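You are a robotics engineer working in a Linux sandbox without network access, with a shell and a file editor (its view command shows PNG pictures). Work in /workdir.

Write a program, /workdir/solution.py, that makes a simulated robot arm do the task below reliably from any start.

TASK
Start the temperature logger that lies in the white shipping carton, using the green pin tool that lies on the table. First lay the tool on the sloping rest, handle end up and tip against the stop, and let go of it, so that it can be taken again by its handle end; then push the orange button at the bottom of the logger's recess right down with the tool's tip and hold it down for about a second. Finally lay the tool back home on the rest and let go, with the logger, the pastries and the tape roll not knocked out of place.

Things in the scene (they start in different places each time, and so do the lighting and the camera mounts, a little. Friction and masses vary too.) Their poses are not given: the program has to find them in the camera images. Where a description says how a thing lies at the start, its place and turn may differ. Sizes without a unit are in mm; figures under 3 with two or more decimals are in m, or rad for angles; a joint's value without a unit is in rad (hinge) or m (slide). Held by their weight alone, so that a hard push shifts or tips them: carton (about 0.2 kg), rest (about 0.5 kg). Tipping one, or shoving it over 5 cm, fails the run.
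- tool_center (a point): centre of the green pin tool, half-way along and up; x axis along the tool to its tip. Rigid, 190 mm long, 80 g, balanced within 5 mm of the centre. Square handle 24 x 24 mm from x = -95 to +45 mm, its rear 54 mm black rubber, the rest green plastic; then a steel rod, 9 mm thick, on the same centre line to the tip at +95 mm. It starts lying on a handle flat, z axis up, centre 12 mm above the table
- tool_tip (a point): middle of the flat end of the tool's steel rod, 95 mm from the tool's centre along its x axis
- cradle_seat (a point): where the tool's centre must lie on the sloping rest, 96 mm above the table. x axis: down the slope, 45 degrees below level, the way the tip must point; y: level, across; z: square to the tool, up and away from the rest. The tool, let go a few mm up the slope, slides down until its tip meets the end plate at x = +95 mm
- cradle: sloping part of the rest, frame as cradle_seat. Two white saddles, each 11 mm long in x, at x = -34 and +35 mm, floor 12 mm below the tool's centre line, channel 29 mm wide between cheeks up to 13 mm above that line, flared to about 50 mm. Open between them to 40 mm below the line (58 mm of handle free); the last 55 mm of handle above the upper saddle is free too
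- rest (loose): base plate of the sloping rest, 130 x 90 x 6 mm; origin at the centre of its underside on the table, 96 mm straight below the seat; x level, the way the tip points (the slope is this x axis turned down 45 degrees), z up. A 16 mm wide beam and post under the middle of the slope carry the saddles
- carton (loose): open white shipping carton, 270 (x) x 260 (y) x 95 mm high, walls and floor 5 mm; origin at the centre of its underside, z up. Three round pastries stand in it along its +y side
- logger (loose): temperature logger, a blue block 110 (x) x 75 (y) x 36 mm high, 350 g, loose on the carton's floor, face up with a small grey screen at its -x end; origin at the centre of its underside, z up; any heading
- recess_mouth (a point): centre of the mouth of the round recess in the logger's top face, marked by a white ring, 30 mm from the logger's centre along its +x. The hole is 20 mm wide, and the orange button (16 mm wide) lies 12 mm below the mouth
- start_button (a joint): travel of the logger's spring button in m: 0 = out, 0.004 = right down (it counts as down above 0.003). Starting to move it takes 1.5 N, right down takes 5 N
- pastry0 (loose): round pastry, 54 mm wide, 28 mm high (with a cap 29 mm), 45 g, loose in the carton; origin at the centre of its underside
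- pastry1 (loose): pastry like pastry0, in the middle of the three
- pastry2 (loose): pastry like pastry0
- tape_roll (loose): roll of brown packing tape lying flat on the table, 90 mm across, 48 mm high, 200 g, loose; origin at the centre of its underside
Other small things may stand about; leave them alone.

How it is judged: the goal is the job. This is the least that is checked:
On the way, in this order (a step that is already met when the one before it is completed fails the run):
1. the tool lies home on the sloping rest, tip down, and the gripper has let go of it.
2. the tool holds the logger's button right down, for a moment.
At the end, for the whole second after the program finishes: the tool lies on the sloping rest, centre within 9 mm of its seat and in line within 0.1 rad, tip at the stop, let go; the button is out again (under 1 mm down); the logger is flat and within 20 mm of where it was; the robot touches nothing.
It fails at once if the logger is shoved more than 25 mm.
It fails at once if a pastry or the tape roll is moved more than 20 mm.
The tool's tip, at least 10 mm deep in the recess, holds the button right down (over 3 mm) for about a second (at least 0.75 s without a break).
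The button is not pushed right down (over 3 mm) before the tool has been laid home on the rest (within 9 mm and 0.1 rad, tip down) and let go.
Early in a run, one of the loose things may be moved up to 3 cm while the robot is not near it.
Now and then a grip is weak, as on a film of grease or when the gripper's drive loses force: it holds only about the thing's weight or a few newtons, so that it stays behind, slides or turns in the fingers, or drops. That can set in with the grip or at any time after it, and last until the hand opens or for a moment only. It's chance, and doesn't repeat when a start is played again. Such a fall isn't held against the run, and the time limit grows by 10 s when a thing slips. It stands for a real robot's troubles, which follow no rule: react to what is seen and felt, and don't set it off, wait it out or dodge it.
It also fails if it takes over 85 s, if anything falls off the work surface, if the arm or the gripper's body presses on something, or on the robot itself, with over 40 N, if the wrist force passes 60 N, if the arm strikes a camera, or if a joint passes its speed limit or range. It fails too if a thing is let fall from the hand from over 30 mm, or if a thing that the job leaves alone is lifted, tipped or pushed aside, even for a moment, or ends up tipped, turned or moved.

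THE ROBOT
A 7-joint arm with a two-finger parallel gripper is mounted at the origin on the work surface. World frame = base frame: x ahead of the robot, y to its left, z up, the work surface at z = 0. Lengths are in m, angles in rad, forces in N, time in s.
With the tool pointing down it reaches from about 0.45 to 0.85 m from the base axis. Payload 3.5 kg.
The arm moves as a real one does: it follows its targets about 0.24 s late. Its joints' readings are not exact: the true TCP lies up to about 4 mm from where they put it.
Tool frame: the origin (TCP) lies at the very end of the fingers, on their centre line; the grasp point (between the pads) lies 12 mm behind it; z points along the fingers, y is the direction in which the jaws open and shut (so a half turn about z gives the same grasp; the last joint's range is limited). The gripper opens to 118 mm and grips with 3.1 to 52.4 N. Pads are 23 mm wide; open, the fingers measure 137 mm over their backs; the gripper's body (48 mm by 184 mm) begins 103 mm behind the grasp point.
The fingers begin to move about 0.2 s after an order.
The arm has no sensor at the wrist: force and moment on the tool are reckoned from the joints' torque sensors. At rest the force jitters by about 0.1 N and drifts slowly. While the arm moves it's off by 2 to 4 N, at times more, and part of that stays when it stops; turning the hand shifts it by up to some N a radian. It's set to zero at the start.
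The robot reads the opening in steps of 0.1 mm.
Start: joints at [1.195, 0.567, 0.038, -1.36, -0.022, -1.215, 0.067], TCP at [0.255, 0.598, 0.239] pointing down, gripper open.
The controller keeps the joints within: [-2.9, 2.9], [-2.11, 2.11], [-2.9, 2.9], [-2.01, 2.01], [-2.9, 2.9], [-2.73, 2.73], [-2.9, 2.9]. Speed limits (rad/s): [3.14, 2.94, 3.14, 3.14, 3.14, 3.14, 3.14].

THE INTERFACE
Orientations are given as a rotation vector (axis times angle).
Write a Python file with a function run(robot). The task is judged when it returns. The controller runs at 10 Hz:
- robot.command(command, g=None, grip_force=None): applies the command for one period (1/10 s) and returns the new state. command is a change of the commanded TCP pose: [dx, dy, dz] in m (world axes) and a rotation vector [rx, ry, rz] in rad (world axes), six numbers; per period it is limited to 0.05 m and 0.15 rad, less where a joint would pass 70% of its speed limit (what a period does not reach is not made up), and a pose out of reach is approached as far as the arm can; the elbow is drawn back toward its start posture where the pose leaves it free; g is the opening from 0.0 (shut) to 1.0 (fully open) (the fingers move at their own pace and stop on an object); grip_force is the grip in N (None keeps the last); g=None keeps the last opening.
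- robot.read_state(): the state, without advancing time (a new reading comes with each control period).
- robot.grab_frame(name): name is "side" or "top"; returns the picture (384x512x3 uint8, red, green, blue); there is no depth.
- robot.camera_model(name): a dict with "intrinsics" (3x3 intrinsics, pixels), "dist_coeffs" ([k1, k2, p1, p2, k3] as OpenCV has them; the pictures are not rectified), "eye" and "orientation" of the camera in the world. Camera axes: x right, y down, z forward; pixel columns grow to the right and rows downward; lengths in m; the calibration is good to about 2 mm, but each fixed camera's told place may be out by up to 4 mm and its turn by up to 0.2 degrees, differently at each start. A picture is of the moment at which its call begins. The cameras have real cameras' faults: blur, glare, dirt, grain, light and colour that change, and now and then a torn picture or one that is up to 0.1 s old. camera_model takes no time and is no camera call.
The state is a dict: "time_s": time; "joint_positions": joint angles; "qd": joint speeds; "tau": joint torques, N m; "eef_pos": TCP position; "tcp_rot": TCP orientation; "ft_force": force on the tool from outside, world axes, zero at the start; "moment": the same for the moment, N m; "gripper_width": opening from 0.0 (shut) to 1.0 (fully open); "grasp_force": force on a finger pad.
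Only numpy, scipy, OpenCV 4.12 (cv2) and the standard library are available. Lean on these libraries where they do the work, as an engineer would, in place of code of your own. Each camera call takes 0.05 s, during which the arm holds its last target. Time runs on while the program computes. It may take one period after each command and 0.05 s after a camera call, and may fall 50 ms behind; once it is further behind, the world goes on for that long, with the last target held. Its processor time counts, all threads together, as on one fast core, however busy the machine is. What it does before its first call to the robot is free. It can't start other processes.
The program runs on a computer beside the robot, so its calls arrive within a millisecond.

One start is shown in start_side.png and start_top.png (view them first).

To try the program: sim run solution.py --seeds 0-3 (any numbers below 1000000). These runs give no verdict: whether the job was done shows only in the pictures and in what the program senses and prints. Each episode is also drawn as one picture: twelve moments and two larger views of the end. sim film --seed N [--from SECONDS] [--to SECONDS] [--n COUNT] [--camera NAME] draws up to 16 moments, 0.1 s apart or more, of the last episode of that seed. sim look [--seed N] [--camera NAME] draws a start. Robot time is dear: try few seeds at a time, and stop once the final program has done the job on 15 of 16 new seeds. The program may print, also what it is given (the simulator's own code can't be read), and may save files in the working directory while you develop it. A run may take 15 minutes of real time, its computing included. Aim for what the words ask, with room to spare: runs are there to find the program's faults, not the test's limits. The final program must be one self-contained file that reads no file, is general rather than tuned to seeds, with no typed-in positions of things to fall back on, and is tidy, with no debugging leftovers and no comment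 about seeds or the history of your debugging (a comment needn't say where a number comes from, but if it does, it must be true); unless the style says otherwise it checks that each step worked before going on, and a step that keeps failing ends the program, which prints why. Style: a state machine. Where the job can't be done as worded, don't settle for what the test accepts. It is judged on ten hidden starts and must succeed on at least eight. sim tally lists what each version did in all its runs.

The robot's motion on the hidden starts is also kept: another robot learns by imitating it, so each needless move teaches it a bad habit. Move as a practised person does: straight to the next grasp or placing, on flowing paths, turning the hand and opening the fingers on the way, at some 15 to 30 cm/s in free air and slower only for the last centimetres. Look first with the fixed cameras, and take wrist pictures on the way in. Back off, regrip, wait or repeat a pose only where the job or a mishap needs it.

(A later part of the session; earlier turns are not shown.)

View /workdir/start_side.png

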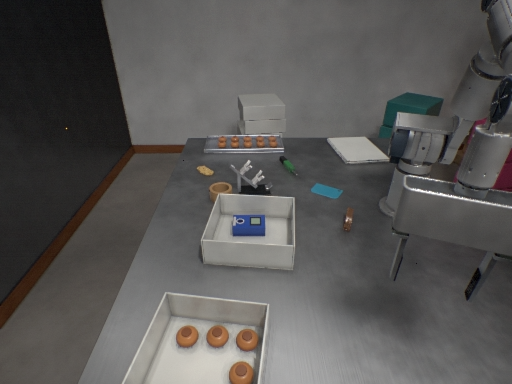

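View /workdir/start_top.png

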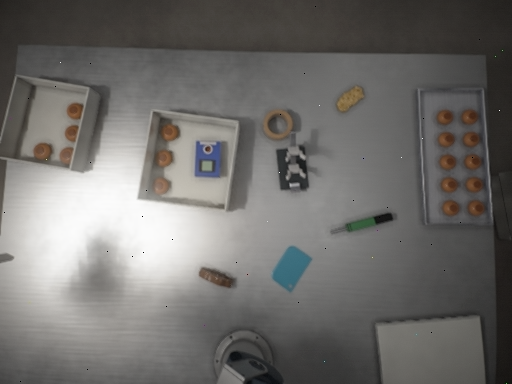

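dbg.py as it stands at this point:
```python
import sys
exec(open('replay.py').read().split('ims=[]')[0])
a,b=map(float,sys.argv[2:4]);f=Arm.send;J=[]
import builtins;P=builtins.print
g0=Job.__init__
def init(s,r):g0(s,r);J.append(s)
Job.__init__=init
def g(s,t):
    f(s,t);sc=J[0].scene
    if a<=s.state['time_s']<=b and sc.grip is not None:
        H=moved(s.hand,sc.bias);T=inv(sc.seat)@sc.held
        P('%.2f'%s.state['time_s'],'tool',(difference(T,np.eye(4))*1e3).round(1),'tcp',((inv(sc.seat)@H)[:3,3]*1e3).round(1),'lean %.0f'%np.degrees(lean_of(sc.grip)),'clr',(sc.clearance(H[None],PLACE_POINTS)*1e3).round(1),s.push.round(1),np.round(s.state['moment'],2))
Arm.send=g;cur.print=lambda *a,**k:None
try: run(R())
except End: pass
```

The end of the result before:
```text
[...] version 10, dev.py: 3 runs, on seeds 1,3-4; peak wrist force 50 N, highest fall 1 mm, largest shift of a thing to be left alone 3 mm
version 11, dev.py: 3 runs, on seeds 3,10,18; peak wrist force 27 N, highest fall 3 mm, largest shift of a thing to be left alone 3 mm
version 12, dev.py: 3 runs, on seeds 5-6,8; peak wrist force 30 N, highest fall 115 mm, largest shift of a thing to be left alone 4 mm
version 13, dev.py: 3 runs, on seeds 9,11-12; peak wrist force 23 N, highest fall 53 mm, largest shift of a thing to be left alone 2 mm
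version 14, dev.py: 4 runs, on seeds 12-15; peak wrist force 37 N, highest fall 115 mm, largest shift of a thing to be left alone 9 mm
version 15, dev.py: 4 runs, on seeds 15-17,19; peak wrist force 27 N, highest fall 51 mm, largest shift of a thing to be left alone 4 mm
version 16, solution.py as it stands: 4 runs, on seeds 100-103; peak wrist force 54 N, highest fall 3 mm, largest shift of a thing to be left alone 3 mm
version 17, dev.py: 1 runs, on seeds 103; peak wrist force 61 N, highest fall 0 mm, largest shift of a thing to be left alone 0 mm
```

```bash
cd /workdir; sed -n 1,110p things.py; cat hov.py; export OPENBLAS_NUM_THREADS=1; python dbg.py 17206 7 13 | tail -50
```

```text
from geo import *
# ---------------------------------------------------------------- the things

WHITE, STEEL, BLACK = (215, 215, 205), (130, 130, 130), (35, 35, 40)
GREEN, BLUE = (60, 150, 70), (45, 75, 180)

TOOL = Shape([Box(BLACK, (-95, -41), (-12, 12), (-12, 12)), Box(GREEN, (-41, 37), (-12, 12), (-12, 12)),
              Box((50, 120, 60), (37, 45), (-11.5, 11.5), (-11.5, 11.5)), Box(STEEL, (45, 95), (-4, 4), (-4, 4))],
             own=greenest)
TIP = np.array([0.095, 0, 0])
TOOL_HALF = 0.012

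LOGGER = Shape([Box(BLUE, (-55, 55), (-37.5, 37.5), (0, 36), marks=[
    (WHITE, disc(30, 14.5)), ((70, 40, 40), disc(30, 10)), (WHITE, patch(44, 53, 25)),
    (BLACK, patch(-41, -3.5, 24.5)), ((160, 190, 160), patch(-38, -7.5, 15))])])
MOUTH = np.array([0.030, 0, 0.036])
BUTTON_DEPTH = 0.016        # of the tip under the mouth, with the button right down
CARTON_FLOOR = 0.005

SEAT = pose((0, 0, 0.096), (0, np.pi / 4, 0))


def rest_shape():
    boxes = [Box(BLACK, (-65, 65), (-45, 45), (0, 6)), Box(STEEL, (-65, -55), (-8, 8), (6, 88)),
             Box(STEEL, (-96, 58), (-8, 8), (-49, -40), SEAT), Box(STEEL, (95, 100), (-14, 14), (-20, 15), SEAT),
             Box(STEEL, (86, 95), (-14, 14), (-20, -12), SEAT)]
    for x in ((-39.5, -28.5), (29.5, 40.5)):
        boxes.append(Box(WHITE, x, (-14.5, 14.5), (-40, -12), SEAT))
        for side in (-1, 1):
            flare = SEAT @ pose((0, side * 0.0145, 0.002), (-side * 0.55, 0, 0))
            boxes.append(Box(WHITE, x, (side * 14.5, side * 22), (-12, 2), SEAT))
            boxes.append(Box(WHITE, x, (0, side * 7), (0, 18), flare))
    shape = Shape(boxes)
    shape.centres[:3, 2] = -0.3, -0.1, 0.0      # plate, post and beam are painted first
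    return shape


REST = rest_shape()
CHEEKS = [b for b in REST.boxes if b.colour == WHITE and b.half[1] < 0.01]

# The carton is so nearly square that it is taken as a square with walls thick enough for either heading.
CARTON_HEIGHT = 0.095
WALLS = [Box(WHITE, (125, 135), (-135, 135), (0, 95), flat(0, 0, 0, k * np.pi / 2)) for k in range(4)]


PLANAR_STEPS = (0.001, 0.001, 0.02)


def planar(T):
    return lambda x: T @ flat(x[0], x[1], 0, x[2])


def likeness(views, T):
    """How well the shape at pose T explains the views, weighted by how much of it each one shows."""
    for view in views:
        view.compare(T)
    return sum(v.match * v.seen for v in views) / max(sum(v.seen for v in views), 0.25)


def best_flat(camera, picture, shape, guesses):
    """Fits the likeliest of the guesses, sliding and turning it on its level. None if none is convincing."""
    if not guesses:
        return None
    T, view = max(((T, View(camera, picture, shape, T)) for T in guesses), key=lambda g: likeness(g[1:], g[0]))
    x, _ = fit([view], planar(T), PLANAR_STEPS)
    return planar(T)(x) if view.match > 0.3 else None


def colour_guesses(camera, picture, channel, top, z, lengths):
    """Poses, both ways round, of the oblong patches of a colour whose length is in the range."""
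    guesses, strength = [], tint(picture, channel)
    for pixels in chain.from_iterable(blobs(strength, floor)[:6] for floor in (0.08, 0.03)):
        points = camera.at_height(pixels, top)[:, :2].astype(np.float32)
        centre, (a, b), angle = cv2.minAreaRect(points * 1000)
        if lengths[0] < max(a, b) < lengths[1]:
            yaw = np.radians(angle + 90 * (b > a))
            guesses += [flat(centre[0] / 1000, centre[1] / 1000, z, yaw + turn) for turn in (0, np.pi)]
    return guesses[:8]


def find_logger(camera, picture):
    guesses = colour_guesses(camera, picture, channel=2, top=0.035, z=CARTON_FLOOR, lengths=(90, 135))
    return best_flat(camera, picture, LOGGER, guesses)


def find_tool(camera, picture):
    guesses = colour_guesses(camera, picture, channel=1, top=0.02, z=TOOL_HALF, lengths=(65, 105))
    return best_flat(camera, picture, TOOL, guesses)


class Patch:
    """The looks of a shape at pose T: grey pixels, and which of them count, in a view's window."""

    def __init__(self, view, T, grey, mask=None):
        self.camera, self.T, self.grey, self.mask = view.camera, T, grey, mask
        self.middle = apply(T, view.shape.points.mean(0))
        self.offset = view.low - self.camera.project(self.middle)

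    def find(self, grey, near, reach, hidden=None):
        """Slides the patch over a picture, up to `reach` pixels from where pose `near` puts it.
        Returns the best correlation and the pose, moved on its level, that gives it."""
        x, y = np.round(self.camera.project(self.middle + (near - self.T)[:3, 3]) + self.offset).astype(int)
        (h, w), x0, y0 = self.grey.shape, max(x - reach, 0), max(y - reach, 0)
        window = np.s_[y0:y + h + reach, x0:x + w + reach]
        area = grey[window]
        if hidden is not None and not hidden[window].all():
            area = np.where(hidden[window], np.median(area[hidden[window] == 0]), area)
        scores = cv2.matchTemplate(area, self.grey, cv2.TM_CCOEFF_NORMED, mask=self.mask)
        _, score, _, (u, v) = cv2.minMaxLoc(np.nan_to_num(scores, posinf=0))
        spot = self.camera.at_height((u + x0, v + y0) - self.offset, self.middle[2])[0]
from lib0 import *
from cur import *
import builtins
np.set_printoptions(precision=1,suppress=True,linewidth=250)
R=pickle.load(open('poses.pkl','rb'))
q0=np.array([1.195,0.567,0.038,-1.36,-0.022,-1.215,0.067])
PTS=np.array([[x,y,0] for x in np.linspace(-.035,.04,6) for y in(-.02,.02)])
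def mk(k):
    d=load(k)
    class Rb:
        def camera_model(s,n):return d[n+'_m']
    sc=Scene(Rb(),None);sc.at=dict(zip((TOOL,REST,LOGGER),R[k]));sc.carton=find_carton(sc.top,clean(d['top'][0]),R[k][2]);return sc
if __name__=='__main__':
  for k in range(20):
    sc=mk(k);G,_=plan_pick(sc,q0);q1,_=follow(q0[None],(sc.at[TOOL]@G)[None]);rel=release_pose(sc)
    q2,_=follow(q1,(rel@G)[None])
    G2,yaw=plan_press(sc,q2[0],np.array([grip(HANDLE_END,0,l) for l in np.radians(np.arange(40,91,5))]))
    print(k,R[k][1][:2,3]*100,np.degrees(heading(R[k][1])).round())
    for g in (G,G2):
        out=[]
        for kind in 'yaw','roll','side':
            row=[]
            for a in (-.6,-.45,-.3,-.15,0,.15,.3,.45,.6):
                T=moved(rel,UP*.065)
                if kind=='yaw':T=stepped(T,np.r_[0,0,0,0,0,a])
                if kind=='roll':T=stepped(T,np.r_[0,0,0,sc.at[REST][:3,0]*a])
                if kind=='side':T=moved(T,np.r_[0,a*.2,0])
                q,s=follow(q2,(T@g)[None]);m=sc.top.silhouette(robot_solids(q[0],T@g,.024))
                u,v=np.int32(sc.top.project(apply(T,PTS))+.5).T
                row.append(str(6-m[v,u].reshape(-1,2).max(1).sum())+('!' if strain(q,s)[0]>1.5 else ' '))
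            out.append(kind+' '+''.join(row))
        print('    ',' | '.join(out))
7.00 tool [   34.    377.4   -82.7   526.5  -661.4 -1268.5] tcp [ 36.2 358.3 -78.5] lean 45 clr [20.] [-4.4 -0.3 -2.3] [-0.71  0.3   0.34]
8.83 tool [   35.2   377.5   -83.6   526.1  -661.5 -1269. ] tcp [ 36.9 358.8 -79.1] lean 45 clr [20.] [-3.9 -0.8 -1.9] [-0.83  0.37  0.39]
8.93 tool [   34.7   377.5   -83.2   526.7  -661.2 -1269.1] tcp [ 36.4 358.8 -78.7] lean 45 clr [20.] [-4.2 -2.4 -2.4] [-1.16  0.44  0.66]
9.03 tool [   31.5   378.    -81.4   527.8  -657.4 -1270.5] tcp [ 33.2 359.2 -77. ] lean 45 clr [20.] [-5.6  0.3 -2.7] [-0.71  0.68  0.34]
9.13 tool [   24.    378.    -73.8   527.8  -658.1 -1270.4] tcp [ 25.7 359.3 -69.3] lean 45 clr [20.] [-6.1  0.1 -3.3] [-0.8   0.71  0.42]
9.28 tool [    5.7   378.8   -54.1   529.4  -658.9 -1266.9] tcp [  7.4 360.1 -49.7] lean 45 clr [20.] [-4.9 -1.2 -3.8] [-1.02  0.36  0.49]
9.38 tool [   -8.3   377.6   -37.7   529.6  -664.9 -1265.7] tcp [ -6.6 358.9 -33.2] lean 45 clr [20.] [-6.3  0.  -3. ] [-0.73  0.72  0.38]
9.48 tool [  -26.    376.2   -20.1   525.4  -665.  -1264.8] tcp [-24.3 357.5 -15.5] lean 45 clr [20.] [-3.7 -1.  -2.8] [-0.9   0.19  0.37]
9.58 tool [  -41.9   375.1    -6.3   517.6  -655.2 -1259.4] tcp [-40.  356.4  -1.7] lean 45 clr [20.] [-7.4 -0.4 -2.1] [-0.78  0.9   0.53]
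9.68 tool [  -53.7   372.6     2.6   501.   -637.  -1247.3] tcp [-51.4 354.    7.3] lean 45 clr [20.] [-4.3 -2.  -0.3] [-0.87  0.75  0.44]
9.83 tool [  -59.6   359.2    12.3   454.4  -619.6 -1213.4] tcp [-56.6 340.9  17.5] lean 45 clr [20.] [-5.8 -3.5 -1.4] [-1.26  0.78  0.76]
9.93 tool [  -62.6   346.     14.    409.3  -593.2 -1179.6] tcp [-58.8 327.9  19.7] lean 45 clr [20.] [-4.9 -2.2 -2.1] [-1.04  0.69  0.48]
10.03 tool [  -65.9   328.6    16.2   356.2  -560.7 -1132.6] tcp [-61.1 311.   22.4] lean 45 clr [20.] [-4.9 -2.2 -3.2] [-1.15  0.61  0.5 ]
10.13 tool [  -69.1   310.6    18.5   302.   -525.9 -1082.7] tcp [-63.2 293.5  25.1] lean 45 clr [20.] [-4.2 -2.4 -1.1] [-1.11  0.77  0.43]
10.28 tool [  -72.8   284.7    22.2   226.9  -477.7 -1011.6] tcp [-65.3 268.4  29.3] lean 45 clr [20.] [-4.  -2.2 -1.2] [-1.02  0.7   0.28]
10.38 tool [ -74.   267.8   24.2  176.3 -444.5 -962.9] tcp [-65.4 252.1  31.5] lean 45 clr [20.] [-4.9 -1.4 -2.1] [-0.85  0.96  0.15]
10.48 tool [ -75.6  248.3   27.7  121.9 -408.9 -907.1] tcp [-65.9 233.4  35.2] lean 45 clr [20.] [-3.7 -2.7 -3.3] [-1.19  0.53  0.25]
10.58 tool [ -77.2  229.6   31.7   69.7 -373.  -849.7] tcp [-66.4 215.5  39.2] lean 45 clr [20.] [-4.5 -4.6 -2.2] [-1.64  0.87  0.33]
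10.68 tool [ -78.9  210.1   35.6   17.  -337.9 -796.3] tcp [-67.  196.9  43.1] lean 45 clr [20.] [-2.1 -2.5 -3.5] [-1.09  0.2   0.13]
10.83 tool [ -81.1  182.5   42.1  -55.4 -289.3 -721.5] tcp [-67.8 170.5  49.4] lean 45 clr [20.] [-2.8 -2.3 -3.1] [-0.99  0.5   0.03]
10.93 tool [ -81.6  164.4   46.1 -104.3 -255.8 -671. ] tcp [-67.5 153.2  53.1] lean 45 clr [20.] [-4.8 -2.9 -4.1] [-1.05  0.99 -0.05]
11.03 tool [ -82.6  143.2   51.7 -157.9 -219.7 -614.8] tcp [-67.6 133.   58.5] lean 45 clr [20.] [-3.4 -3.7 -2.1] [-1.33  0.74 -0.05]
11.13 tool [ -83.5  122.5   57.7 -209.8 -183.2 -558.4] tcp [-67.7 113.3  64. ] lean 45 clr [20.] [-3.  -2.2 -2.6] [-0.97  0.73 -0.1 ]
11.28 tool [ -83.8   93.9   66.6 -280.  -133.8 -480.4] tcp [-67.1  86.2  72.2] lean 45 clr [20.] [-2.2 -4.4 -2.8] [-1.46  0.55 -0.16]
11.38 tool [ -83.2   75.4   72.2 -327.1 -100.  -428.2] tcp [-65.9  68.6  77.1] lean 45 clr [20.] [-3.1 -2.4 -2.2] [-1.03  0.76 -0.19]
11.48 tool [ -82.6   54.4   79.4 -377.5  -64.4 -371.5] tcp [-64.7  48.6  83.7] lean 45 clr [20.] [-2.8 -2.5 -2.4] [-1.08  0.77 -0.23]
11.58 tool [ -81.7   35.6   85.9 -422.2  -31.3 -318.8] tcp [-63.4  30.7  89.6] lean 45 clr [20.] [-1.6 -1.8 -3.2] [-0.89  0.51 -0.18]
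11.73 tool [ -77.2   15.2   90.1 -470.4    4.6 -260.6] tcp [-58.5  11.3  92.9] lean 45 clr [20.] [-1.2 -3.  -0.9] [-1.16  0.29 -0.26]
11.83 tool [ -71.5    5.5   86.6 -492.7   21.5 -234.2] tcp [-52.6   2.1  89. ] lean 45 clr [20.] [-3.1 -1.4 -0.4] [-0.89  0.76 -0.27]
11.93 tool [ -63.4    0.    80.5 -505.1   31.2 -219.1] tcp [-44.5  -3.2  82.7] lean 45 clr [20.] [-2.  -3.2 -2. ] [-1.25  0.58 -0.36]
12.03 tool [ -55.3   -1.4   73.7 -508.6   34.2 -214.8] tcp [-36.3  -4.5  75.8] lean 45 clr [20.] [-2.3 -2.8 -1.3] [-1.13  0.57 -0.31]
12.13 tool [ -49.5   -1.9   69.3 -509.8   33.4 -214.2] tcp [-30.6  -5.   71.4] lean 45 clr [20.] [-3.  -2.9 -1.2] [-1.16  0.74 -0.34]
12.23 tool [ -46.9   -2.5   67.2 -510.6   33.3 -213.2] tcp [-28.   -5.6  69.3] lean 45 clr [20.] [-2.  -1.7 -1.9] [-0.82  0.59 -0.2 ]
12.33 tool [ -45.4   -3.    66.4 -511.1   32.9 -212.4] tcp [-26.5  -6.1  68.6] lean 45 clr [20.] [-2.4 -2.4 -1.2] [-0.99  0.63 -0.27]
12.43 tool [ -44.    -3.3   66.2 -511.1   31.8 -212.2] tcp [-25.1  -6.3  68.4] lean 45 clr [20.] [-0.9 -1.8 -0.9] [-0.87  0.27 -0.18]
12.85 tool [ -53.3   -3.6   66.4 -509.8   20.5 -206.4] tcp [-27.4  -7.9  69. ] lean 44 clr [20.] [-1.1 -2.4 -3.1] [-0.93  0.51 -0.24]
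12.95 tool [ -52.8   -4.2   66.4 -509.    19.  -204.4] tcp [-26.9  -8.5  69. ] lean 44 clr [20.] [-1.6 -3.  -3. ] [-1.    0.64 -0.26]
```

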